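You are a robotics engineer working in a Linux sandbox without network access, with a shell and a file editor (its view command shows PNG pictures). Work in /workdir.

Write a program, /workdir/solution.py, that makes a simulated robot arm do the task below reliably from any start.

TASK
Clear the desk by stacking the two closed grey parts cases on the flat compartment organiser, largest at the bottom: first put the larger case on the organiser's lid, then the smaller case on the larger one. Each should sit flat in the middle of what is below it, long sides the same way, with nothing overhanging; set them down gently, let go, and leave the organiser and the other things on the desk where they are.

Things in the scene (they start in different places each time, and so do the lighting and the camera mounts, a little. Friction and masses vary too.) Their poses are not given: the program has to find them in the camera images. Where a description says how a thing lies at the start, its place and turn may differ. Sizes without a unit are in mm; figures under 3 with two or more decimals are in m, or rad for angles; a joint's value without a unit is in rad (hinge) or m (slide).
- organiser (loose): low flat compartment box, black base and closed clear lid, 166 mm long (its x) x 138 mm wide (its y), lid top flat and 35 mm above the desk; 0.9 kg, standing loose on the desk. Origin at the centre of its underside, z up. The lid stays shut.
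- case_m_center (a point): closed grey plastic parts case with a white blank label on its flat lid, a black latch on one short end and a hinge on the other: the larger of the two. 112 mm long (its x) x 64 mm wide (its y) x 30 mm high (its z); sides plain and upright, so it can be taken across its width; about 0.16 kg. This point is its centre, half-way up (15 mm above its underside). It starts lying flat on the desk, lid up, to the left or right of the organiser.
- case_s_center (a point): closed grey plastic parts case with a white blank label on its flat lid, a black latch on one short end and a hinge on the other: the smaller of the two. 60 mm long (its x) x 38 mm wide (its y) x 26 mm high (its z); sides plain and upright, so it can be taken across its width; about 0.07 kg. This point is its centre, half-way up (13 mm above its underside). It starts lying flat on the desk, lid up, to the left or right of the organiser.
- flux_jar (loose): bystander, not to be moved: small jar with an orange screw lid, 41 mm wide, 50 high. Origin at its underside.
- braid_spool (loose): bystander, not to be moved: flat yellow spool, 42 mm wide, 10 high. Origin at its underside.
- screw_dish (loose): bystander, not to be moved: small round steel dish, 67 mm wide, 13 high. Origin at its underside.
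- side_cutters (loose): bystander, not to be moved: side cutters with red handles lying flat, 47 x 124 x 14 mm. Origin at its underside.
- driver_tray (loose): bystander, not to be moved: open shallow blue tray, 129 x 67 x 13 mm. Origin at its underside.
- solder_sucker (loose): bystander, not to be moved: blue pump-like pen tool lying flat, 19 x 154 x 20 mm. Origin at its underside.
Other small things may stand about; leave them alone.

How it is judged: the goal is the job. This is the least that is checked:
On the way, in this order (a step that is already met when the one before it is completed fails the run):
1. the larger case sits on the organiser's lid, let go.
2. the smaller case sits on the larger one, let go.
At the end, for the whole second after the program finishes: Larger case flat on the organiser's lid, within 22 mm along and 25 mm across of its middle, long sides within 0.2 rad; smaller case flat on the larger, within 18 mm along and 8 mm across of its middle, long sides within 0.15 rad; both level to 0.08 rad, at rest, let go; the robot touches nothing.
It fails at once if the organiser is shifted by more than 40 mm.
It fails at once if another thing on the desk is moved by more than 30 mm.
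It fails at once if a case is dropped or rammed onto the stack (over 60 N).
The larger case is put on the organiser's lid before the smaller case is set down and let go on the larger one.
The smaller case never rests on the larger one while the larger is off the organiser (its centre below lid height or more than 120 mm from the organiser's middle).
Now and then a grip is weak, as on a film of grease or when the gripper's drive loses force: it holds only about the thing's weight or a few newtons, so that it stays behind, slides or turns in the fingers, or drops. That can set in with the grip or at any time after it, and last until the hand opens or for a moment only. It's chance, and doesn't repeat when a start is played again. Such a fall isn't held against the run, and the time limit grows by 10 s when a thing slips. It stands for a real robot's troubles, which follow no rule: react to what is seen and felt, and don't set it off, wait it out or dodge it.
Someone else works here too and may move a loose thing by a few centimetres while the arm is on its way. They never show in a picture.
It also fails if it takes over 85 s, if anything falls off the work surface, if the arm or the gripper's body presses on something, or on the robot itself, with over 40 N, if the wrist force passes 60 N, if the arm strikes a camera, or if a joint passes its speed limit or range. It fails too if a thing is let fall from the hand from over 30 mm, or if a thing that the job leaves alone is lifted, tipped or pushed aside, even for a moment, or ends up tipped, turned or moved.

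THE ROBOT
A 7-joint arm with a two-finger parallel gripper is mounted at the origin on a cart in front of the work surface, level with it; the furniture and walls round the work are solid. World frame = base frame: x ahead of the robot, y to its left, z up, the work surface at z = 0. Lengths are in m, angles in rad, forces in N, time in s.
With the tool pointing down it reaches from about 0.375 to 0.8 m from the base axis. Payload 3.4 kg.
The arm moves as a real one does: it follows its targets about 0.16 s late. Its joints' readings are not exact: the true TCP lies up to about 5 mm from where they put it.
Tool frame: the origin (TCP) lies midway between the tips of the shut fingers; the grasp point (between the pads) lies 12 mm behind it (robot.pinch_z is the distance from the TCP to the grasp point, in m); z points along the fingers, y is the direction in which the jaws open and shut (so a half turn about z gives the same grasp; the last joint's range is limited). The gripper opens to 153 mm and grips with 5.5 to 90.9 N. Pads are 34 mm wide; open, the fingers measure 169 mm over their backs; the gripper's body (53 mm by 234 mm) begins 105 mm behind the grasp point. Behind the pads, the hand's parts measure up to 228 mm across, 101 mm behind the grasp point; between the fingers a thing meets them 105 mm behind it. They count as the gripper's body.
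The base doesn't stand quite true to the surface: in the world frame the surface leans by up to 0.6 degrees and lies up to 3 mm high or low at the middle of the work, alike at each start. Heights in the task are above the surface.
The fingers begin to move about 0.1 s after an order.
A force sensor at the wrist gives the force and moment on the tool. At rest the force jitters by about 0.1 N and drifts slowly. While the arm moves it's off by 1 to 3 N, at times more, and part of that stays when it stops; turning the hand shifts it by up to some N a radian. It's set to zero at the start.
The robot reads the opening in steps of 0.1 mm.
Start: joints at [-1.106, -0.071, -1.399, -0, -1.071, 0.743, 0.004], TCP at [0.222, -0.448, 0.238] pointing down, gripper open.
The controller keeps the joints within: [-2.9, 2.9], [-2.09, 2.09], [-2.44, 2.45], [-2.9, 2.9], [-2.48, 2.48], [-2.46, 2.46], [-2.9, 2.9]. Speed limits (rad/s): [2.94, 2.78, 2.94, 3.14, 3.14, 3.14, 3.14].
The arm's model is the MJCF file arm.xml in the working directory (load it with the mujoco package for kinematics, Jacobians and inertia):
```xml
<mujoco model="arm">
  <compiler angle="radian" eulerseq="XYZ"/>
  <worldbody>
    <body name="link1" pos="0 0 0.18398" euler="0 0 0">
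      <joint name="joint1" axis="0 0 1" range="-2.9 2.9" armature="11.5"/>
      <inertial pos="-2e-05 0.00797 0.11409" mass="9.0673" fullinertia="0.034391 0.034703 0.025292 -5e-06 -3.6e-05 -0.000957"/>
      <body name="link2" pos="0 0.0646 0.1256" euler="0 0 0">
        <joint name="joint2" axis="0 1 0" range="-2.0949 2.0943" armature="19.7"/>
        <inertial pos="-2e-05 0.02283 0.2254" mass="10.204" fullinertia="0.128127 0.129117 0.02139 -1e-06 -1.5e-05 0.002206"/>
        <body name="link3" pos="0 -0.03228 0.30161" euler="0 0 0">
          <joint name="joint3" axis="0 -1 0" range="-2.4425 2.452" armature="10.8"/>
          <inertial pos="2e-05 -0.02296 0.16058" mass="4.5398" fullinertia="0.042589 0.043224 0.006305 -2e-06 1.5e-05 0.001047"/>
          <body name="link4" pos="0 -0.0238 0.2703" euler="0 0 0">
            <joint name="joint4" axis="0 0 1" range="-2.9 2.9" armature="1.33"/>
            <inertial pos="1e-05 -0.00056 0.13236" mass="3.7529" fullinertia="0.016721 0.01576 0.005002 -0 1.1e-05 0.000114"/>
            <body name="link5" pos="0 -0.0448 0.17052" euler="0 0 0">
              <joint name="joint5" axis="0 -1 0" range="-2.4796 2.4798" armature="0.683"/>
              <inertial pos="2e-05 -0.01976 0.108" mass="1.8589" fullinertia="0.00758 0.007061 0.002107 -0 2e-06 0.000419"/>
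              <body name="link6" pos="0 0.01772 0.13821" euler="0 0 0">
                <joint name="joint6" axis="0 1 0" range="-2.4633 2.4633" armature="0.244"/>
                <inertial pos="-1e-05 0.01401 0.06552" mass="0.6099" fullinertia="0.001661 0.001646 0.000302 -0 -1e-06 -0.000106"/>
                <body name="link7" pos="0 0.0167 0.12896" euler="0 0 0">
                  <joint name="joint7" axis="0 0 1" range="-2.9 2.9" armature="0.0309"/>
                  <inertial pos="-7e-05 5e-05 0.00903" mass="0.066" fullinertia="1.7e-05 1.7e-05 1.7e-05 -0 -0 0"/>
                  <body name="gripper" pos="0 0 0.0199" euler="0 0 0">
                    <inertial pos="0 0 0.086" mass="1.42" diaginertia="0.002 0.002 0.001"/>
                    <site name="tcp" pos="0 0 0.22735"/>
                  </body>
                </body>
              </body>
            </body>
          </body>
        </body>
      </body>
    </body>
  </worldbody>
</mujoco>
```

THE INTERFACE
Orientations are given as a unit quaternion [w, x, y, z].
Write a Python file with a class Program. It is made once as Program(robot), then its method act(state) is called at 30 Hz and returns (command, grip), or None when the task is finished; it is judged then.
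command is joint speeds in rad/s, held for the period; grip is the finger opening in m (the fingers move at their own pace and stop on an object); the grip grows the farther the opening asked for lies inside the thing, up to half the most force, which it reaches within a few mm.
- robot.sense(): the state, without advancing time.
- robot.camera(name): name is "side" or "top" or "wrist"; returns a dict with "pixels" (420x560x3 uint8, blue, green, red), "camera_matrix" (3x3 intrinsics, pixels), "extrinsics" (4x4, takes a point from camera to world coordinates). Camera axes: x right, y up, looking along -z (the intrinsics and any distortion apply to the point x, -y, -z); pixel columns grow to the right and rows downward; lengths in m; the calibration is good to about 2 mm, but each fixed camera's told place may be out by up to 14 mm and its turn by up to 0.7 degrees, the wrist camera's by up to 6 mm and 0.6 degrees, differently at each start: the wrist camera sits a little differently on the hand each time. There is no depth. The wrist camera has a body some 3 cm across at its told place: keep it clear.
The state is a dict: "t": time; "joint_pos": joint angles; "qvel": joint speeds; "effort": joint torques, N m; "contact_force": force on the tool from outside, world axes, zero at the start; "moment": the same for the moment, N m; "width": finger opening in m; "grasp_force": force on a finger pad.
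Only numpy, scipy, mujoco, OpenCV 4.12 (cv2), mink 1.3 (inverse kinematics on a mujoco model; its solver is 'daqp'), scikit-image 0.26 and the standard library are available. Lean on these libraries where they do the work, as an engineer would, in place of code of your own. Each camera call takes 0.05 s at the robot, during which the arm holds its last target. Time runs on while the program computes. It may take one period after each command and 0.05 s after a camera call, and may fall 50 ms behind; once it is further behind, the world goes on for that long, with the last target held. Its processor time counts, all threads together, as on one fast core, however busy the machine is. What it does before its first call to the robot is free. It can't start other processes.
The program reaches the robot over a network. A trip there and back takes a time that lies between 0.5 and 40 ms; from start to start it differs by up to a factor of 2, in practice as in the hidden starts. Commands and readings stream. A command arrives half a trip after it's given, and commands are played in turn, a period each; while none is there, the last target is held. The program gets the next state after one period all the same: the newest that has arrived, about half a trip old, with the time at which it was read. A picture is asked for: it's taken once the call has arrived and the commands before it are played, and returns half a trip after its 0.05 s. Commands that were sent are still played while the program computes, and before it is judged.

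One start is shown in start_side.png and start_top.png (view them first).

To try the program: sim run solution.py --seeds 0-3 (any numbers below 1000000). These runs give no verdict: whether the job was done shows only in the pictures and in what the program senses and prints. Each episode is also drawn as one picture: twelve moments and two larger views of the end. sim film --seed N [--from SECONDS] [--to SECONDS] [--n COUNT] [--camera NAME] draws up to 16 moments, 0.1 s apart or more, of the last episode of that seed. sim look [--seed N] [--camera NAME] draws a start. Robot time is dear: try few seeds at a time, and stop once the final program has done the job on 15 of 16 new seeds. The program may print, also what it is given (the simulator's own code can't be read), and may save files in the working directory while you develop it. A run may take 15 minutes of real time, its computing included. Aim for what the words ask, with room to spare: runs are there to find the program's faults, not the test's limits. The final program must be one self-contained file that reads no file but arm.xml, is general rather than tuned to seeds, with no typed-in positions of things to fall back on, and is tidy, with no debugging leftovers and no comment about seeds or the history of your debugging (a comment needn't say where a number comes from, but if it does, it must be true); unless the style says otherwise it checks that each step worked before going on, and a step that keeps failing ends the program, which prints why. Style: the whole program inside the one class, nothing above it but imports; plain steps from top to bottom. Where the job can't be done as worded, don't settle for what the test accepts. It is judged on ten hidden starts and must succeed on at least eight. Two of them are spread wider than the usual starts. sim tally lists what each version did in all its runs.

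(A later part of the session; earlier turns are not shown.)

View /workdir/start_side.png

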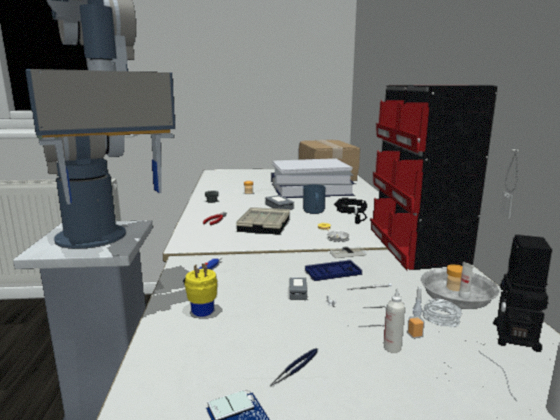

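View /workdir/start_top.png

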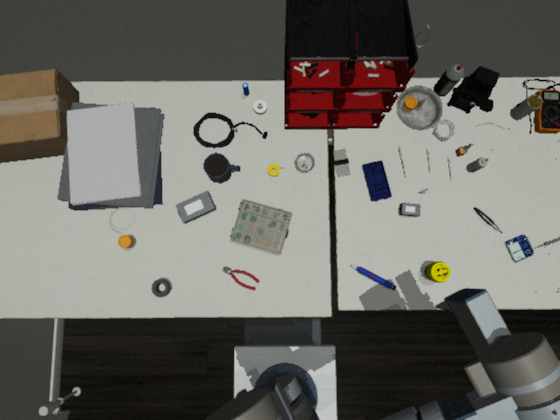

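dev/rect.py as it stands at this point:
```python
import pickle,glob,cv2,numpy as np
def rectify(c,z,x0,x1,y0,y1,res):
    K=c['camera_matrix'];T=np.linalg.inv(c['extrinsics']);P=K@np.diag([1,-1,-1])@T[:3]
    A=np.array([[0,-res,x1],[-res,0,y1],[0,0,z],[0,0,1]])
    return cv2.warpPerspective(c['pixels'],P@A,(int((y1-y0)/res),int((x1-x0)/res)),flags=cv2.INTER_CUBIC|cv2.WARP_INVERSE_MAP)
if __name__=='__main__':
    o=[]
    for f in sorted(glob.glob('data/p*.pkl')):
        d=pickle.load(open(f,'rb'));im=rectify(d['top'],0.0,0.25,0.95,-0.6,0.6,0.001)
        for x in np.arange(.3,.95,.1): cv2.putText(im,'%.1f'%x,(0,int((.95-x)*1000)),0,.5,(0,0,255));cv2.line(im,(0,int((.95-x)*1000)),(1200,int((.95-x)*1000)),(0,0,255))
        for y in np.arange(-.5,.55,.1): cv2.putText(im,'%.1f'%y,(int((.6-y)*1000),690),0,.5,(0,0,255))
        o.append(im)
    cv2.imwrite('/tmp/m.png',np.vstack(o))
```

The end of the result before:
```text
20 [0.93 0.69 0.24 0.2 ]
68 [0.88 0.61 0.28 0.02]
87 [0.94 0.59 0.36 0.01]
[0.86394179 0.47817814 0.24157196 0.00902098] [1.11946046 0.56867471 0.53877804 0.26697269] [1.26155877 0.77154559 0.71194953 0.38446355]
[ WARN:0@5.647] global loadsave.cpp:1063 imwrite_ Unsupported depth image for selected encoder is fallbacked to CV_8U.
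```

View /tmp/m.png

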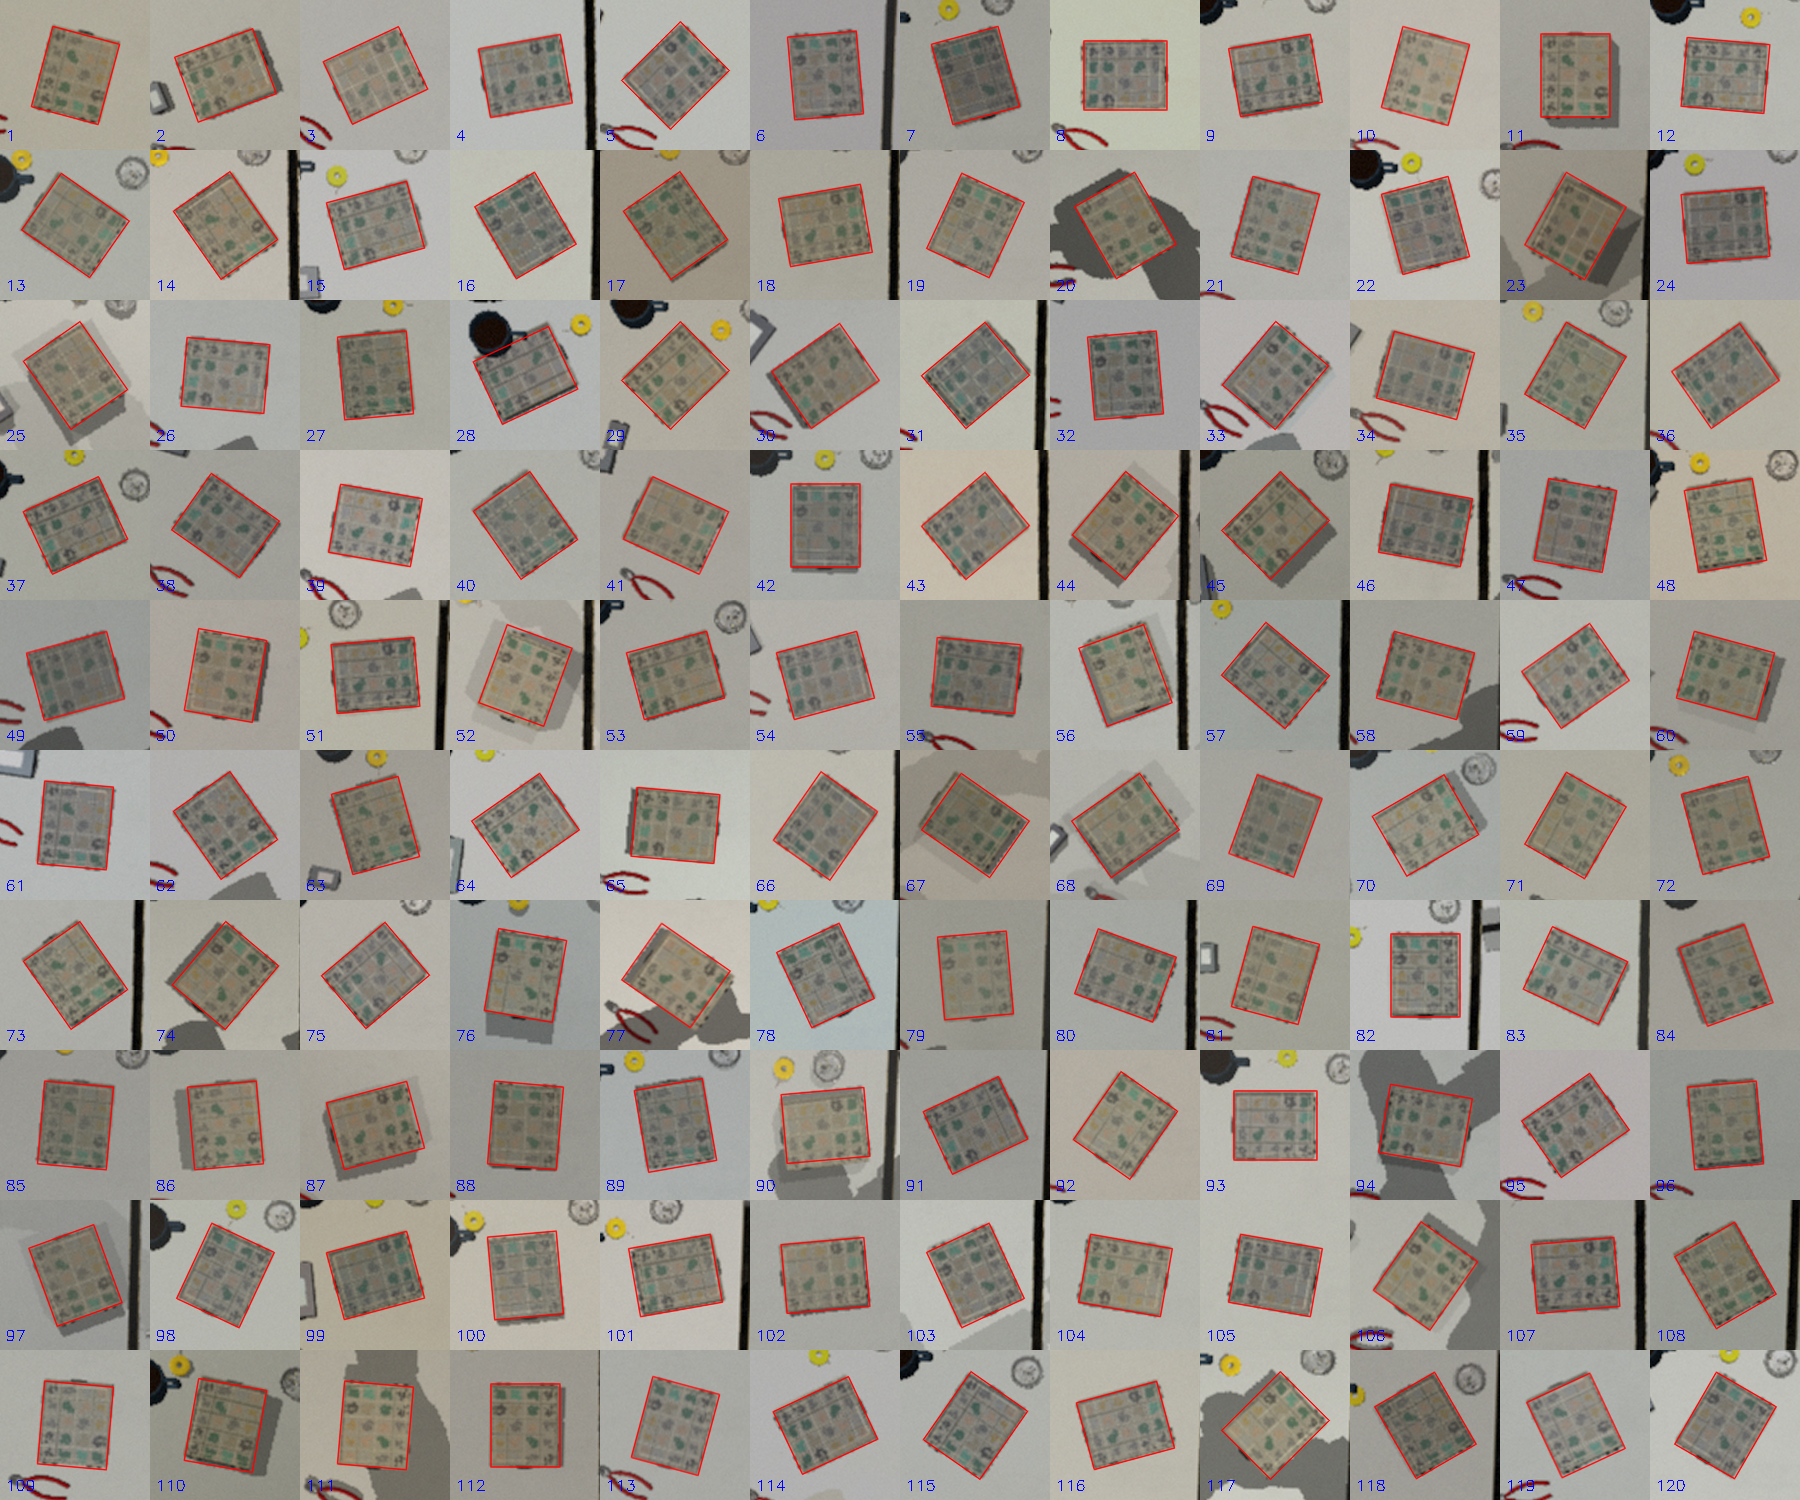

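```bash
cd /workdir; cat > solution.py <<'E'
import cv2
import mink
import mujoco
import numpy as np
from scipy.ndimage import gaussian_filter1d
from scipy.optimize import least_squares
from scipy.spatial.transform import Rotation


class Program:
    """Stacks the larger case on the organiser, then the smaller case on the larger.

    The top camera says roughly where things are; the wrist camera measures each one just
    before it is used. A thing's pose is the 4x4 frame of the middle of its lid (x along, z up).
    A hand pose is [x, y, z, yaw, pitch] of the TCP, pointing down at pitch 0.
    Steps that take time are generators which yield one joint-speed command per period.
    """

    ORGANISER, LARGE, SMALL = "organiser", "larger case", "smaller case"
    SIZE = {ORGANISER: (0.166, 0.138, 0.035), LARGE: (0.112, 0.064, 0.030),
            SMALL: (0.060, 0.038, 0.026)}
    # Label length, width and shift towards the latch, as measured in wrist pictures.
    LABEL = {LARGE: (0.0585, 0.032, 0.0035), SMALL: (0.033, 0.018, 0.0025)}
    BASE = {LARGE: ORGANISER, SMALL: LARGE}
    # Error along, across and in yaw beyond which a case is placed again.
    TOLERANCE = {LARGE: (0.012, 0.012, 0.10), SMALL: (0.011, 0.005, 0.08)}

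    PERIOD = 1 / 30
    TRIES = 4
    OPEN = 0.153
    PAD_WIDTH, FINGER_THICKNESS = 0.034, 0.008
    TIP_HEIGHT = 0.008      # of the fingertips above a gripped case's underside
    VIEW_HEIGHT = 0.14      # of the TCP for travelling empty and for looking
    TALL = 0.11             # height allowed for a thing of unknown height
    CELL = 0.0025           # grid of the plan views

    class Setback(Exception):
        """A step did not work."""

    def __init__(self, robot):
        cv2.setNumThreads(1)
        self.robot = robot
        model = mujoco.MjModel.from_xml_path("arm.xml")
        self.planned = mink.Configuration(model)
        self.measured = mink.Configuration(model)
        self.reach = mink.FrameTask("tcp", "site", position_cost=1.0, orientation_cost=0.3)
        self.posture = mink.PostureTask(model, cost=1e-3 * np.array([1, 1, 1, 10, 1, 3, 0.01]))
        self.limits = [mink.ConfigurationLimit(model),
                       mink.VelocityLimit(model, {f"joint{i}": 2.2 for i in range(1, 8)})]
        self.grip = self.OPEN
        self.held = None
        self.pose = {}
        self.camera_error = np.zeros(3)
        self.steps = self.job()

    def act(self, state):
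        self.state = state
        self.measured.update(state["joint_pos"])
        try:
            return next(self.steps), self.grip
        except StopIteration:
            return None
        except self.Setback as why:
            print(f"Giving up: {why}")
            return None

    # ---------------------------------------------------------------- the job

    def job(self):
        self.start()
        yield from self.find(self.ORGANISER)
        self.calibrate_wrist_camera()
        self.look(self.ORGANISER)
        for case in (self.LARGE, self.SMALL):
            for _ in range(self.TRIES):
                try:
                    yield from self.find(case)
                    yield from self.pick(case)
                    yield from self.carry(case)
                    yield from self.set_down(case)
                    self.check(case)
                    break
                except self.Setback as why:
                    print(f"{self.state['t']:.1f} s: {why}")
                    yield from self.recover(case)
            else:
                raise self.Setback(f"the {case} is not in place after {self.TRIES} tries")
        print("Both cases are stacked.")

    def start(self):
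        """Note the start pose and take the overview while the arm is out of the way."""
        self.planned.update(self.state["joint_pos"])
        self.posture.set_target(self.planned.q)
        tool = self.tool()
        self.hand = np.r_[tool[:3, 3], self.yaw(tool) % (2 * np.pi), 0.0]
        self.home = self.hand.copy()
        self.mount = np.linalg.inv(tool) @ self.robot.camera("wrist")["extrinsics"]
        self.overview = self.picture("top")

    def find(self, name):
        """Hover over a thing and measure it: where it was last seen, else by the top camera."""
        if name in self.pose:
            if (yield from self.inspect(name, self.pose[name])):
                return
            del self.pose[name]
            yield from self.move(self.home)
            self.overview = self.picture("top")
        for guess in self.search(self.overview, name, 0.0, (0.5, 0.0), 0.56)[:3]:
            if (yield from self.inspect(name, guess)):
                return
        raise self.Setback(f"the {name} is not to be seen lying lid up")

    def inspect(self, name, guess):
        """Hover over a guessed pose and say whether the thing is there."""
        self.grip = self.OPEN
        height = max(self.VIEW_HEIGHT, guess[2, 3] + 0.08)
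        yield from self.move([*guess[:2, 3], height, self.hand_yaw(guess), 0.0])
        return self.look(name, guess, 0.12)

    def pick(self, case):
        """Line the fingers up just above the case, grip it across its width and lift it."""
        _, width, height = self.SIZE[case]
        for _ in range(self.TRIES):
            shift, gap = self.finger_room(case)
            self.grip = width + 2 * gap
            lid = self.pose[case]
            spot = self.apply(lid, [shift, 0, 0])
            above = np.r_[spot[:2], spot[2] + 0.02, self.hand_yaw(lid), 0.0]
            if np.linalg.norm(above[:2] - self.hand[:2]) > 0.004:
                yield from self.move([*above[:2], self.hand[2], *above[3:]], settle=False)
            yield from self.move(above)
            self.require(case)
            if np.linalg.norm(self.pose[case][:2, 3] - lid[:2, 3]) < 0.005:
                break
            yield from self.rise(self.VIEW_HEIGHT)
            self.require(case)
        else:
            raise self.Setback(f"the {case} does not lie still")

        lid = self.pose[case]
        spot = self.apply(lid, [shift, 0, 0])
        yield from self.move([*spot[:2], spot[2] + 0.012, self.hand_yaw(lid), 0.0], settle=False)
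        depth = spot[2] - height + self.TIP_HEIGHT
        if (yield from self.lower(depth, 0.025)):
            if self.hand[2] > spot[2] - 0.010:
                raise self.Setback(f"a finger met something beside the {case}")
            yield from self.rise(self.hand[2] + 0.002)

        self.grip = width - 0.008
        yield from self.wait(1.5, lambda: self.state["grasp_force"] > 20)
        yield from self.wait(0.15)
        if abs(self.state["width"] - width) > 0.004:
            raise self.Setback(f"the fingers did not close on the {case}")
        self.held = case
        self.in_hand = np.linalg.inv(self.tool()) @ lid
        yield from self.rise(self.hand[2] + 0.02)
        self.look_in_hand()

    def carry(self, case):
        """Bring the case just above the middle of its base, following the base if it moves."""
        base = self.BASE[case]
        for _ in range(self.TRIES):
            goal = self.stacking_pose(case)
            expected = self.pose[base]
            # Standing off along the tool's x lets the camera see the base past the held case.
            lookout = goal + [0.035 * np.cos(goal[3]), 0.035 * np.sin(goal[3]), 0.025, 0, 0]
            height = max(lookout[2], self.hand[2], self.clear_height(lookout))
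            yield from self.rise(height, settle=False)
            yield from self.move([*lookout[:2], height, *lookout[3:]], speed=0.35)
            self.look_in_hand()
            self.require(base)
            if np.linalg.norm(self.pose[base][:2, 3] - expected[:2, 3]) < 0.01:
                break
        goal = self.stacking_pose(case)
        yield from self.move([*goal[:2], self.hand[2], *goal[3:]], settle=False)
        yield from self.move(goal + [0, 0, 0.010, 0, 0], speed=0.1)

    def set_down(self, case):
        """Creep down until the case is felt to rest, let go and rise clear."""
        if not (yield from self.lower(self.hand[2] - 0.03, 0.008)):
            raise self.Setback(f"the {case} did not come to rest on the {self.BASE[case]}")
        self.pose[case] = self.tool() @ self.in_hand
        yield from self.let_go()

    def check(self, case):
        """Confirm by sight that the case sits level and square in the middle of its base."""
        base = self.BASE[case]
        self.require(case)
        self.require(base)
        offset = np.linalg.inv(self.pose[base]) @ self.pose[case]
        along, across = offset[:2, 3]
        turn = self.half_turns(self.yaw(offset), 0.0)
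        rise = offset[2, 3] - self.SIZE[case][2]
        report = (f"the {case} sits {along * 1000:.1f} mm along, {across * 1000:.1f} mm across "
                  f"and {turn:.3f} rad off the middle of the {base}")
        if np.any(np.abs([along, across, turn]) > self.TOLERANCE[case]) or abs(rise) > 0.015:
            raise self.Setback(report)
        print(f"{self.state['t']:.1f} s: {report}")

    def recover(self, case):
        """Get the hand empty and back up; a case still held is first lowered until it rests."""
        if self.held:
            try:
                yield from self.lower(0.0, 0.015)
                self.pose[case] = self.tool() @ self.in_hand
            except self.Setback as why:
                print(why)
        yield from self.let_go()

    # ---------------------------------------------------------------- planning

    def hand_yaw(self, lid):
        """The hand yaw along a thing that keeps the last joint nearest the middle of its range."""
        neutral = np.arctan2(lid[1, 3], lid[0, 3]) + np.pi
        neutral += np.clip(self.hand[3] - neutral, -0.4, 0.4)
        return self.half_turns(self.yaw(lid), neutral)

    def stacking_pose(self, case):
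        """The hand pose that puts the held case flat in the middle of its base."""
        base = self.pose[self.BASE[case]]
        along = self.in_hand[:3, 0] * np.sign(self.in_hand[0, 0])
        pitch = np.arcsin(along[2]) if abs(along[2]) > 0.1 else 0.0
        hand = np.array([0, 0, 0, self.hand_yaw(base), pitch])
        hand[3] += np.arctan2(along[1], along[0])
        underside = self.apply(self.in_hand, [0, 0, -self.SIZE[case][2]])
        hand[:3] = base[:3, 3] - self.apply(self.frame(hand), underside)
        return hand

    def finger_room(self, case):
        """Choose the grip's shift along the case and the gap each side that avoid neighbours."""
        length, width, height = self.SIZE[case]
        view = self.picture("wrist")
        lid = self.pose[case]
        options = []
        for gap in (0.010, 0.007, 0.004):
            for shift in np.array([0, 0.5, -0.5, 1, -1]) * (length - self.PAD_WIDTH) / 3:
                along, out, side = np.meshgrid(
                    shift + np.linspace(-1, 1, 11) * (self.PAD_WIDTH / 2 + 0.003),
                    np.linspace(0.004, gap + self.FINGER_THICKNESS + 0.003, 8), [-1, 1])
                points = self.apply(lid, np.stack(
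                    [along, side * (width / 2 + out), np.full_like(out, -height / 2)], -1))
                light, warm, _, seen = self.sample(view, points)
                blocked = (seen > 0.5) & ((light < -1.3) | (np.abs(warm) > 0.35))
                for other, pose in self.pose.items():
                    if other != case and pose[2, 3] > lid[2, 3] - height / 2:
                        blocked |= self.covers(other, pose, points, 0.002)
                options.append((blocked.mean() + 0.4 * abs(shift) - 1.5 * gap, shift, gap))
        return min(options)[1:]

    def clear_height(self, goal):
        """The TCP height at which the held case passes over all that the overview shows."""
        length, width, height = self.SIZE[self.held]
        plan, to_world = self.plan_view(self.overview, 0.03, (0.5, 0.0), 0.6)
        clutter = (np.abs(plan[..., 0]) > 0.5) | (np.abs(plan[..., 1]) > 0.35)
        clutter = cv2.morphologyEx(np.uint8(clutter), cv2.MORPH_OPEN, np.ones((12, 12)))
        rows, columns = np.nonzero(clutter)
        points = np.c_[columns, rows, np.ones(len(rows))] @ to_world.T
        for name, pose in self.pose.items():
            points = points[~self.covers(name, pose, points, 0.015)]
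        path = np.array([self.between(self.hand, goal, s) for s in np.linspace(0, 1, 20)])
        distance = np.linalg.norm(points[:, None, :2] - path[:, :2], axis=2)
        top = self.TALL if np.any(distance < np.hypot(length, width) / 2 + 0.02) else 0.0
        return top + 0.02 + self.TIP_HEIGHT

    # ---------------------------------------------------------------- moving

    def command(self, hand):
        """Joint speeds that take the planned arm to a hand pose in one period."""
        if self.held and self.state["width"] < self.SIZE[self.held][1] - 0.005:
            self.pose[self.held] = self.tool() @ self.in_hand
            case, self.held = self.held, None
            raise self.Setback(f"the {case} slipped out of the fingers")
        self.hand = np.array(hand, float)
        self.reach.set_target(mink.SE3.from_matrix(self.frame(hand)))
        speeds = mink.solve_ik(self.planned, [self.reach, self.posture], self.PERIOD, "daqp",
                               1e-6, limits=self.limits)
        self.planned.integrate_inplace(speeds, self.PERIOD)
        return speeds

    def wait(self, seconds, until=lambda: False):
        for _ in range(round(seconds / self.PERIOD)):
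            if until():
                return
            yield self.command(self.hand)

    def settle(self):
        yield from self.wait(0.15)
        yield from self.wait(0.8, lambda: np.abs(self.state["qvel"]).max() < 0.008)

    def move(self, goal, speed=0.5, settle=True):
        """Move smoothly to a hand pose at the given top speed; back off from a collision."""
        start, goal = self.hand, np.array(goal, float)
        distance, turn = np.linalg.norm(goal[:3] - start[:3]), np.abs(goal[3:] - start[3:]).max()
        if distance + turn > 1e-4:
            seconds = max(1.9 * distance / speed, 2.5 * distance ** 0.5, turn / 0.9, 0.3)
            count = round(seconds / self.PERIOD)
            resting = self.state["contact_force"]
            for s in np.arange(1, count + 1) / count:
                if np.linalg.norm(self.state["contact_force"] - resting) > 20:
                    raise self.Setback("the hand ran into something")
                yield self.command(self.between(start, goal, s ** 3 * (10 - 15 * s + 6 * s * s)))
        if settle:
            yield from self.settle()

    def rise(self, height, settle=True):
        yield from self.move([*self.hand[:2], max(height, self.hand[2]), *self.hand[3:]],
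                             speed=0.25, settle=settle)

    def lower(self, height, speed):
        """Go straight down to a height; stop there or at a touch, and say whether it touched."""
        yield from self.settle()
        resting = self.state["contact_force"][2]
        count = round((self.hand[2] - height) / speed / self.PERIOD)
        for _ in range(count + 8):
            if self.state["contact_force"][2] - resting > 4.0:
                # The targets run ahead of the arm, so they are taken back to where it is.
                yield self.command([*self.hand[:2], self.tool()[2, 3], *self.hand[3:]])
                yield from self.settle()
                return True
            z = max(height, self.hand[2] - speed * self.PERIOD)
            yield self.command([*self.hand[:2], z, *self.hand[3:]])
        return False

    def let_go(self):
        """Part the fingers a little, rise clear, then open fully for a free view."""
        self.held = None
        self.grip = min(self.state["width"] + 0.016, self.OPEN)
        yield from self.wait(1.0, lambda: self.state["width"] > self.grip - 0.003)
        yield from self.rise(self.hand[2] + 0.04, settle=False)
        self.grip = self.OPEN
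        height = max(self.VIEW_HEIGHT + 0.03, self.hand[2])
        yield from self.move([*self.hand[:2], height, self.hand[3], 0.0])

    # ---------------------------------------------------------------- seeing

    def picture(self, camera):
        """Take a picture, as four layers: log brightness, log red/blue, log blue, in sight."""
        shot = self.robot.camera(camera)
        frame = shot["extrinsics"].copy()
        view = {"pixels": shot["pixels"], "camera": camera, "K": shot["camera_matrix"]}
        if camera == "wrist":
            view["tool"] = frame @ np.linalg.inv(self.mount)
            frame[:3, 3] += view["tool"][:3, :3] @ self.camera_error
        view["eye"] = frame[:3, 3]
        view["matrix"] = shot["camera_matrix"] @ np.diag([1, -1, -1]) @ np.linalg.inv(frame)[:3]

        seen = np.ones(shot["pixels"].shape[:2], np.float32)
        if camera == "wrist":
            inner, half = self.state["width"] / 2, self.PAD_WIDTH / 2
            self.hide(view, seen, view["tool"], (-0.021, -0.12, -0.14), (0.03, 0.12, -0.113))
            for side in (-1, 1):
                self.hide(view, seen, view["tool"], (-half, side * inner, -0.113),
                          (half, side * (inner + 0.012), 0.002))
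        logs = np.log(shot["pixels"].astype(np.float32) + 3)
        light = logs.mean(axis=2)
        warm = cv2.GaussianBlur(logs[..., 2] - logs[..., 0], (0, 0), 0.7)
        desk = (seen > 0) & (light >= np.median(light[seen > 0]))
        view["layers"] = np.dstack([light - np.median(light[desk]), warm - np.median(warm[desk]),
                                    logs[..., 0], seen])
        return view

    def calibrate_wrist_camera(self):
        """Find where the camera really sits on the hand from the corners of the blue pads."""
        view = self.picture("wrist")
        blue = np.uint8(view["layers"][..., 1] < -0.7)
        blue = cv2.morphologyEx(blue, cv2.MORPH_OPEN, np.ones((3, 3)))
        rows, columns = np.nonzero(blue)
        corners = np.array([[-self.PAD_WIDTH / 2, side * self.state["width"] / 2, 0.0]
                            for side in (-1, 1)])
        corners = self.apply(view["tool"], corners)
        told = self.project(view, corners)
        found = []
        for (column, row), other in zip(told, told[::-1, 0]):
            near = (np.abs(columns - column) < 30) & (np.abs(rows - row - 5) < 25)
            if near.sum() < 100:
                print("The pads are not in sight; keeping the told camera place.")
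                return
            inner = columns[near].max() if other > column else columns[near].min()
            found.append([inner + 0.5 * np.sign(other - column), rows[near].min() - 0.5])
        axes = view["tool"][:3, :3]
        error = least_squares(
            lambda e: (self.project(view, corners - axes @ e) - found).ravel(), np.zeros(3)).x
        if np.abs(error).max() < 0.012:
            self.camera_error = error

    def look(self, name, guess=None, radius=0.07):
        """Measure a thing near a guessed pose with the wrist camera; say whether it is there."""
        guess = self.pose[name] if guess is None else guess
        view = self.picture("wrist")
        for other, pose in self.pose.items():
            if other == self.held:
                self.hide_thing(view, other, view["tool"] @ self.in_hand)
            elif other != name and pose[2, 3] > guess[2, 3] + 0.015:
                self.hide_thing(view, other, pose)
        floors = [0.0] + [pose[2, 3] for other, pose in self.pose.items()
                          if self.SIZE[other] > self.SIZE[name]
                          and self.covers(other, pose, guess[:3, 3], radius)]
        fits = [self.fit(view, name, start) for floor in floors
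                for start in self.search(view, name, floor, guess[:2, 3], radius)[:1]]
        support, pose = max(fits, key=lambda fit: fit[0], default=(0, None))
        if support > 0.55:
            self.pose[name] = pose
        return support > 0.55

    def require(self, name):
        if not self.look(name):
            raise self.Setback(f"the {name} is not where it was expected")

    def look_in_hand(self):
        """Measure how the held case lies between the fingers."""
        view = self.picture("wrist")
        support, pose = self.fit(view, self.held, view["tool"] @ self.in_hand)
        if support < 0.55:
            raise self.Setback(f"the {self.held} is not in the hand as it was gripped")
        self.in_hand = np.linalg.inv(view["tool"]) @ pose

    def search(self, view, name, floor, centre, radius):
        """Likely poses, best first, of a thing lying flat on a floor within reach of the arm."""
        length, width, height = self.SIZE[name]
        plan, to_world = self.plan_view(view, floor + height, centre, radius + 0.6 * length)
        light, warm, _, seen = cv2.split(plan)
        seen = np.float32(seen > 0.99)
        if name == self.ORGANISER:
            # Its compartments leave fine detail that a median filter removes; shadows do not.
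            smooth = cv2.GaussianBlur(light, (0, 0), 0.6)
            fill = np.clip(np.abs(smooth - cv2.medianBlur(smooth, 5)) / 0.01 - 0.3, 0, 1)
            fill = cv2.morphologyEx(fill, cv2.MORPH_CLOSE, np.ones((3, 3))) * (light > -1.5)
        else:
            # The grey plastic is slightly bluer than the desk, in light and in shade.
            fill = np.float32(np.interp(-warm, [0.01, 0.05, 0.2, 0.35], [0, 1, 1, 0]))
        layers = cv2.merge([light, warm, fill * seen, cv2.erode(seen, np.ones((3, 3)))])

        size = len(plan)
        cells = np.dstack([*np.meshgrid(np.arange(size), np.arange(size)), np.ones((size, size))])
        places = cells @ to_world.T
        reach = np.hypot(places[..., 0], places[..., 1])
        allowed = np.uint8((reach > 0.3) & (reach < 0.82) & (places[..., 0] > 0.2)
                           & (np.linalg.norm(places[..., :2] - centre, axis=2) < radius))
        found = []
        for yaw in np.arange(0, np.pi, np.pi / 36):
            turn = cv2.getRotationMatrix2D((size // 2, size // 2), np.degrees(yaw), 1)
            score = self.match(name, *cv2.split(cv2.warpAffine(layers, turn, (size, size))))
            score[cv2.warpAffine(allowed, turn, (size, size)) == 0] = -1
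            for _ in range(3):
                _, best, _, cell = cv2.minMaxLoc(score)
                cv2.circle(score, cell, round(length / 2 / self.CELL), -1, -1)
                place = to_world @ [*cv2.invertAffineTransform(turn) @ [*cell, 1], 1]
                found.append((best, yaw, *place[:3]))
        poses = []
        for best, yaw, *place in sorted(found, reverse=True):
            if best > 0.1 and all(np.linalg.norm(p[:3, 3] - place) > length / 2 for p in poses):
                poses.append(self.transform(place, Rotation.from_euler("z", yaw)))
        return poses

    def match(self, name, light, warm, fill, seen):
        """Score each cell of a plan view as the middle of the thing, lying along the rows."""
        length, width, _ = self.SIZE[name]

        def mean(layer, long, wide):
            return cv2.blur(layer, tuple(int(d / self.CELL / 2) * 2 + 1 for d in (long, wide)))

        def ring(inner, outer):
            share = np.prod(inner) / np.prod(outer)
            return (mean(fill, *outer) - share * mean(fill, *inner)) / (1 - share)

        def slopes(layer, full):
            return [np.clip(cv2.Sobel(layer, -1, *axis) / (4 * full), -1, 1) * seen
                    for axis in ((1, 0), (0, 1))]

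        def sides(along, across, long, wide, polarity):
            along, across = mean(along, 0, 0.9 * wide), mean(across, 0.9 * long, 0)
            dx, dy = round(long / 2 / self.CELL), round(wide / 2 / self.CELL)
            return np.array([np.roll(along, dx, 1), polarity * np.roll(along, -dx, 1),
                             np.roll(across, dy, 0), polarity * np.roll(across, -dy, 0)])

        if name == self.ORGANISER:
            along, across = np.abs(slopes(light, 0.2))
            outline = (sides(along - across, across - along, length, width, 1)
                       + sides(*slopes(warm, 0.1), length, width, -1))
            outside = ring((length + 0.008, width + 0.008), (length + 0.03, width + 0.03))
            return mean(fill, length, width) - 0.5 * outside + 0.5 * outline.mean(axis=0)
        label = self.LABEL[name][:2]
        edges = sides(*slopes(light, 0.25), *label, -1)
        outside = ring((length, width), (length + 0.02, width + 0.02))
        rim = ring(label, (length, width)) - 0.5 * outside - 0.5 * mean(fill, *label)
        return 0.5 * rim + 0.25 * edges.mean(axis=0) + 0.25 * edges.min(axis=0)

    def fit(self, view, name, start):
        """Fit a thing's edges to a picture; returns the share of edges found, and the pose."""
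        starts = [start]
        if name in self.LABEL:
            starts.append(start @ np.diag([-1, -1, 1, 1]))
        fits = []
        for pose in starts:
            origin, change = pose, np.zeros(6)
            for span in (0.007, 0.004, 0.002):
                points, normals, pixels, sighted = self.find_edges(view, name, pose, span)
                if len(points) < 12:
                    return 0.0, start

                def moved(change):
                    return origin @ self.transform(change[:3], Rotation.from_rotvec(change[3:]))

                def misses(change):
                    gaps = self.project(view, self.apply(moved(change), points)) - pixels
                    return np.r_[np.sum(gaps * normals, axis=1),
                                 change / [0.03, 0.03, 0.004, 0.03, 0.03, 0.5]]

                result = least_squares(misses, change, loss="cauchy", f_scale=span * 300,
                                       x_scale=[1, 1, 1, 20, 20, 20], max_nfev=10)
                change, pose = result.x, moved(result.x)
            fits.append((np.sum(1 / (1 + (result.fun[:-6] / 1.5) ** 4)) / max(sighted, 30), pose))
        return max(fits, key=lambda fit: fit[0])

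    def find_edges(self, view, name, pose, span):
        """Look for a thing's outline and label within a span either side of where a pose puts them.

        Returns the model points whose edge was found, the edges' normals and places in the
        picture, and how many model points were in sight.
        """
        length, width, height = self.SIZE[name]
        points, normals = self.rectangle(length, width, 0.0)
        count = len(points)
        if name in self.LABEL:
            # Where a wall faces the camera, the case's outline is that wall's foot.
            eye = self.apply(np.linalg.inv(pose), view["eye"])
            points[np.sum((eye - points) * normals, axis=1) > 0, 2] = -height
            label_points, label_normals = self.rectangle(*self.LABEL[name])
            points, normals = np.r_[points, label_points], np.r_[normals, label_normals]

        step = 0.00025
        offsets = np.arange(-span - 0.002, span + 0.002 + step / 2, step)
        tangents = np.cross([0, 0, 1], normals)
        probes = (points[:, None, None] + offsets[:, None, None] * normals[:, None, None]
                  + np.linspace(-0.002, 0.002, 5)[:, None] * tangents[:, None, None])
        light, warm, _, seen = self.sample(view, self.apply(pose, probes)).mean(axis=-1)
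        lighter = gaussian_filter1d(light, 3, order=1) * 10
        warmer = gaussian_filter1d(warm, 4, order=1) * 12
        if name in self.LABEL:
            strength = -lighter / 0.25
            strength[:count] = (np.tanh(warmer / 0.08) + np.tanh(np.abs(lighter) / 0.4))[:count]
        else:
            strength = np.tanh(-warmer / 0.1) + np.tanh(np.abs(lighter) / 0.3)
        strength[:, np.abs(offsets) > span] = -1
        best = strength.argmax(axis=1)
        sighted = seen[:, np.abs(offsets) < 0.002].min(axis=1) > 0.99
        found = sighted & (strength.max(axis=1) > 0.4) & (seen[np.arange(len(best)), best] > 0.99)

        edges = points + offsets[best, None] * normals
        pixels = self.project(view, self.apply(pose, edges))
        runs = self.project(view, self.apply(pose, edges + 0.001 * tangents)) - pixels
        across = runs[:, ::-1] * [1, -1] / np.linalg.norm(runs, axis=1, keepdims=True)
        return points[found], across[found], pixels[found], sighted.sum()

    def plan_view(self, view, height, centre, radius):
        """A picture's layers on a level square grid, and the map from its cells to the world."""
        half = int(radius / self.CELL)
        corner = np.array(centre) - half * self.CELL
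        to_world = np.array([[self.CELL, 0, corner[0]], [0, self.CELL, corner[1]],
                             [0, 0, height], [0, 0, 1]])
        layers = view["layers"]
        pixels_per_cell = view["K"][0, 0] * self.CELL / (view["eye"][2] - height)
        if pixels_per_cell > 1:
            layers = cv2.GaussianBlur(layers, (0, 0), 0.4 * pixels_per_cell)
        plan = cv2.warpPerspective(layers, view["matrix"] @ to_world, (2 * half + 1,) * 2,
                                   flags=cv2.INTER_CUBIC | cv2.WARP_INVERSE_MAP)
        return plan, to_world

    def sample(self, view, points):
        """The four layers of a picture at world points."""
        pixels = np.float32(self.project(view, points)).reshape(len(points), -1, 2)
        values = cv2.remap(view["layers"], pixels, None, cv2.INTER_LINEAR)
        return np.moveaxis(values.reshape(*points.shape[:-1], 4), -1, 0)

    def hide(self, view, seen, frame, low, high):
        """Mark what lies behind a box, given by two corners in a frame, as out of sight."""
        corners = np.stack(np.meshgrid(*zip(low, high)), -1).reshape(-1, 3)
        pixels = self.project(view, self.apply(frame, corners))
        cv2.fillConvexPoly(seen, cv2.convexHull(np.int32(np.round(pixels))), 0)

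    def hide_thing(self, view, name, pose):
        length, width, height = self.SIZE[name]
        seen = view["layers"][..., 3].copy()
        half = np.array([length / 2 + 0.003, width / 2 + 0.001])
        self.hide(view, seen, pose, (*-half, -height), (*half, 0))
        view["layers"][..., 3] = seen

    # ---------------------------------------------------------------- geometry

    def tool(self):
        return self.measured.get_transform_frame_to_world("tcp", "site").as_matrix()

    def frame(self, hand):
        return self.transform(hand[:3], Rotation.from_euler("ZYX", [hand[3], -hand[4], np.pi]))

    def covers(self, name, pose, points, margin):
        """Whether points lie over a thing's footprint, widened by a margin."""
        local = (points[..., :2] - pose[:2, 3]) @ pose[:2, :2]
        return np.all(np.abs(local) < np.array(self.SIZE[name][:2]) / 2 + margin, axis=-1)

    @staticmethod
    def between(start, goal, share):
        """A hand pose part of the way along an arc round the arm's base."""
        hand = start + share * (goal - start)
        first, last = complex(*start[:2]), complex(*goal[:2])
        place = first * (last / first) ** share
        hand[:2] = place.real, place.imag
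        return hand

    @staticmethod
    def rectangle(length, width, shift):
        """Points spread along a rectangle's sides, and their outward normals."""
        normals = np.repeat([[1.0, 0, 0], [-1, 0, 0], [0, 1, 0], [0, -1, 0]], 14, axis=0)
        spread = np.tile(np.linspace(-0.82, 0.82, 14), 4)[:, None] * np.cross([0, 0, 1], normals)
        return (normals + spread) * [length / 2, width / 2, 0] + [shift, 0, 0], normals

    @staticmethod
    def project(view, points):
        pixels = points @ view["matrix"][:, :3].T + view["matrix"][:, 3]
        return pixels[..., :2] / pixels[..., 2:]

    @staticmethod
    def transform(place, rotation):
        frame = np.eye(4)
        frame[:3, :3], frame[:3, 3] = rotation.as_matrix(), place
        return frame

    @staticmethod
    def apply(frame, points):
        return np.asarray(points) @ frame[:3, :3].T + frame[:3, 3]

    @staticmethod
    def yaw(frame):
        return np.arctan2(frame[1, 0], frame[0, 0])

    @staticmethod
    def half_turns(angle, near):
        """The angle, give or take half turns, that is nearest to another."""
        return angle + np.pi * np.round((near - angle) / np.pi)
E
cat > dev/hooks.py <<'E'


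import pickle, time, os
Base = Program
class Recorder:
    def __init__(s, robot, owner): s.r, s.o = robot, owner
    def camera(s, n):
        c = s.r.camera(n); s.o.shots.append((n, c, s.o.state)); return c
class Program(Base):
    def __init__(s, robot):
        s.shots=[]; s.log=[]; s.looks=[]; s.fits=[]
        super().__init__(Recorder(robot, s))
    def act(s, st):
        try: r = super().act(st)
        except Exception:
            import traceback; print(traceback.format_exc()); r = None
        s.log.append((st, s.hand.copy(), s.tool()[:3,3], s.grip, s.held))
        if r is None:
            f=f'data/r{time.time_ns()}.pkl'
            pickle.dump(dict(shots=s.shots, log=s.log, looks=s.looks, mount=s.mount, err=s.camera_error), open(f,'wb')); print(f, 'cam', (s.camera_error*1000).round(1))
        return r
    def fit(s, view, name, start):
        r = super().fit(view, name, start); s.fits.append(r[0]); return r
    def rec(s, kind, name, before, args, pose, ok):
        s.looks.append(dict(kind=kind,name=name,before=before,args=args,pose=pose,ok=ok,shot=len(s.shots)-1,sup=max(s.fits,default=0)))
        if os.path.exists('dev/verbose'):
            print('  %.1f'%s.state['t'],kind,name,ok,np.round(s.fits,2),None if pose is None else ((pose[:3,3]*1000).round(1),round(s.yaw(pose),3),pose[2,:2].round(2)))
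    def snap(s):
        s.fits=[]
        return dict(pose=dict(s.pose),held=s.held,in_hand=getattr(s,'in_hand',None),camera_error=s.camera_error)
    def look(s, name, *a, **k):
        b=s.snap(); ok=super().look(name,*a,**k); s.rec('look',name,b,a,s.pose.get(name),ok); return ok
    def look_in_hand(s):
        b=s.snap(); ok=False
        try: r=super().look_in_hand(); ok=True; return r
        finally: s.rec('hand',b['held'],b,(),s.in_hand,ok)
E
cat > dev/go.sh <<'E'
cd /workdir; cat solution.py dev/hooks.py $2 > dev/run.py; sim run dev/run.py --seeds $1
E
touch dev/verbose
cat > dev/off.py <<'E'
import sys,pickle,glob,numpy as np,cv2,time
sys.path.insert(0,'/workdir')
from solution import Program
np.set_printoptions(precision=4,suppress=True,linewidth=200)
class Fake:
    def camera(s,n): return s.c
def make():
    r=Fake();return Program(r),r
def draw(p,view,name,pose,im=None,k=1):
    im=cv2.resize(view['pixels'],None,fx=k,fy=k) if im is None else im
    L,W,H=p.SIZE[name]
    for l,w,s in [(L,W,0)]+([p.LABEL[name]] if name in p.LABEL else []):
        q=np.array([[1,1,0],[1,-1,0],[-1,-1,0],[-1,1,0]])*[l/2,w/2,0]+[s,0,0]
        cv2.polylines(im,[np.int32(((p.project(view,p.apply(pose,q))+.5)*k-.5)*16)],True,(0,0,255),1,cv2.LINE_AA,4)
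    return im
E
cat > dev/t1.py <<'E'
from off import *
p,r=make()
pics,l=pickle.load(open(sorted(glob.glob('data/q*'))[-1],'rb'))
p.state=pics[2]['st'];p.measured.update(p.state['joint_pos']);p.mount=np.linalg.inv(p.tool())@pics[2]['extrinsics']
r.c=pics[0];v=p.picture('top');G={}
for n in p.SIZE:
    t=time.time();G[n]=p.search(v,n,0,(.5,0),.56)[0];print(n,G[n][:3,3],p.yaw(G[n]),time.time()-t)
for i in [3,4,5,6,7,8,9]:
    r.c=pics[i];p.state=pics[i]['st'];p.camera_error=np.zeros(3);p.calibrate_wrist_camera();print(p.camera_error*1000)
r.c=pics[5];p.state=pics[5]['st'];p.camera_error=np.zeros(3);p.calibrate_wrist_camera()
o=[]
f=p.fit
def fit(*a):
    x=f(*a);print('   sup',x[0]);return x
p.fit=fit
for i,n in [(3,p.LARGE),(4,p.LARGE),(5,p.ORGANISER),(6,p.ORGANISER),(7,p.ORGANISER),(6,p.SMALL),(7,p.SMALL),(8,p.SMALL),(9,p.SMALL)]:
    r.c=pics[i];p.state=pics[i]['st'];p.pose={};t=time.time()
    ok=p.look(n,G[n],.12);print(i,n,ok,time.time()-t)
    v=p.picture('wrist');im=v['pixels'].copy();im[v['layers'][...,3]==0,1]+=60
    if ok: T=p.pose[n];print(T[:3,3],p.yaw(T),T[2,:2]);draw(p,v,n,T,im)
    o.append(im)
cv2.imwrite('/tmp/m.png',np.vstack([np.hstack(o[i*3:i*3+3]) for i in range(3)]))
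E
python dev/t1.py
```

View /tmp/m.png

```text
organiser [0.4818 0.0865 0.035 ] 1.9198621771937623 0.6781325340270996
larger case [ 0.4481 -0.2963  0.03  ] 0.9599310885968813 0.5011672973632812
smaller case [0.4315 0.2356 0.026 ] 0.4363323129985824 0.4562382698059082
[-5.7779  1.5102 -0.7587]
[-5.7115  2.5622 -1.6891]
[-5.7115  2.5622 -1.6891]
[-5.4708  2.1425 -0.8273]
[-5.539   1.7256  0.0954]
[-5.7104  1.9279 -1.6887]
[-5.1693  1.2694  1.4122]
   sup 0.950412512247374
3 larger case True 0.10065484046936035
[ 0.4454 -0.3013  0.0357] 1.009309512950277 [-0.0272 -0.0122]
   sup 0.9481586885163329
4 larger case True 0.10148191452026367
[ 0.461  -0.3095  0.0344] 1.0145192662015654 [-0.0685 -0.0058]
   sup 0.9284052927834315
5 organiser True 0.09180951118469238
[0.4786 0.0855 0.0383] 1.9378233634763782 [-0.0099  0.0001]
   sup 0.9678768672566775
6 organiser True 0.10416579246520996
[0.4757 0.0883 0.0371] 1.9497488904615823 [-0.049  -0.0001]
   sup 0.967443226173471
7 organiser True 0.10173201560974121
[0.4802 0.0858 0.0393] 1.9411630639175255 [-0.0009  0.0014]
   sup 0.8675996061915798
6 smaller case True 0.09040999412536621
[0.4273 0.2348 0.025 ] -2.737957659221364 [-0.0025 -0.0375]
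   sup 0.9750474723314875
7 smaller case True 0.08567953109741211
[0.4293 0.2335 0.0214] -2.7483249564728363 [-0.0475 -0.0537]
   sup 0.880660393398025
8 smaller case True 0.08581709861755371
[0.4258 0.2326 0.0173] -2.7360979286018137 [-0.0055  0.041 ]
   sup 0.9027177252397964
9 smaller case True 0.08556461334228516
[0.4257 0.2328 0.0179] -2.732456915495916 [-0.008   0.0453]
```

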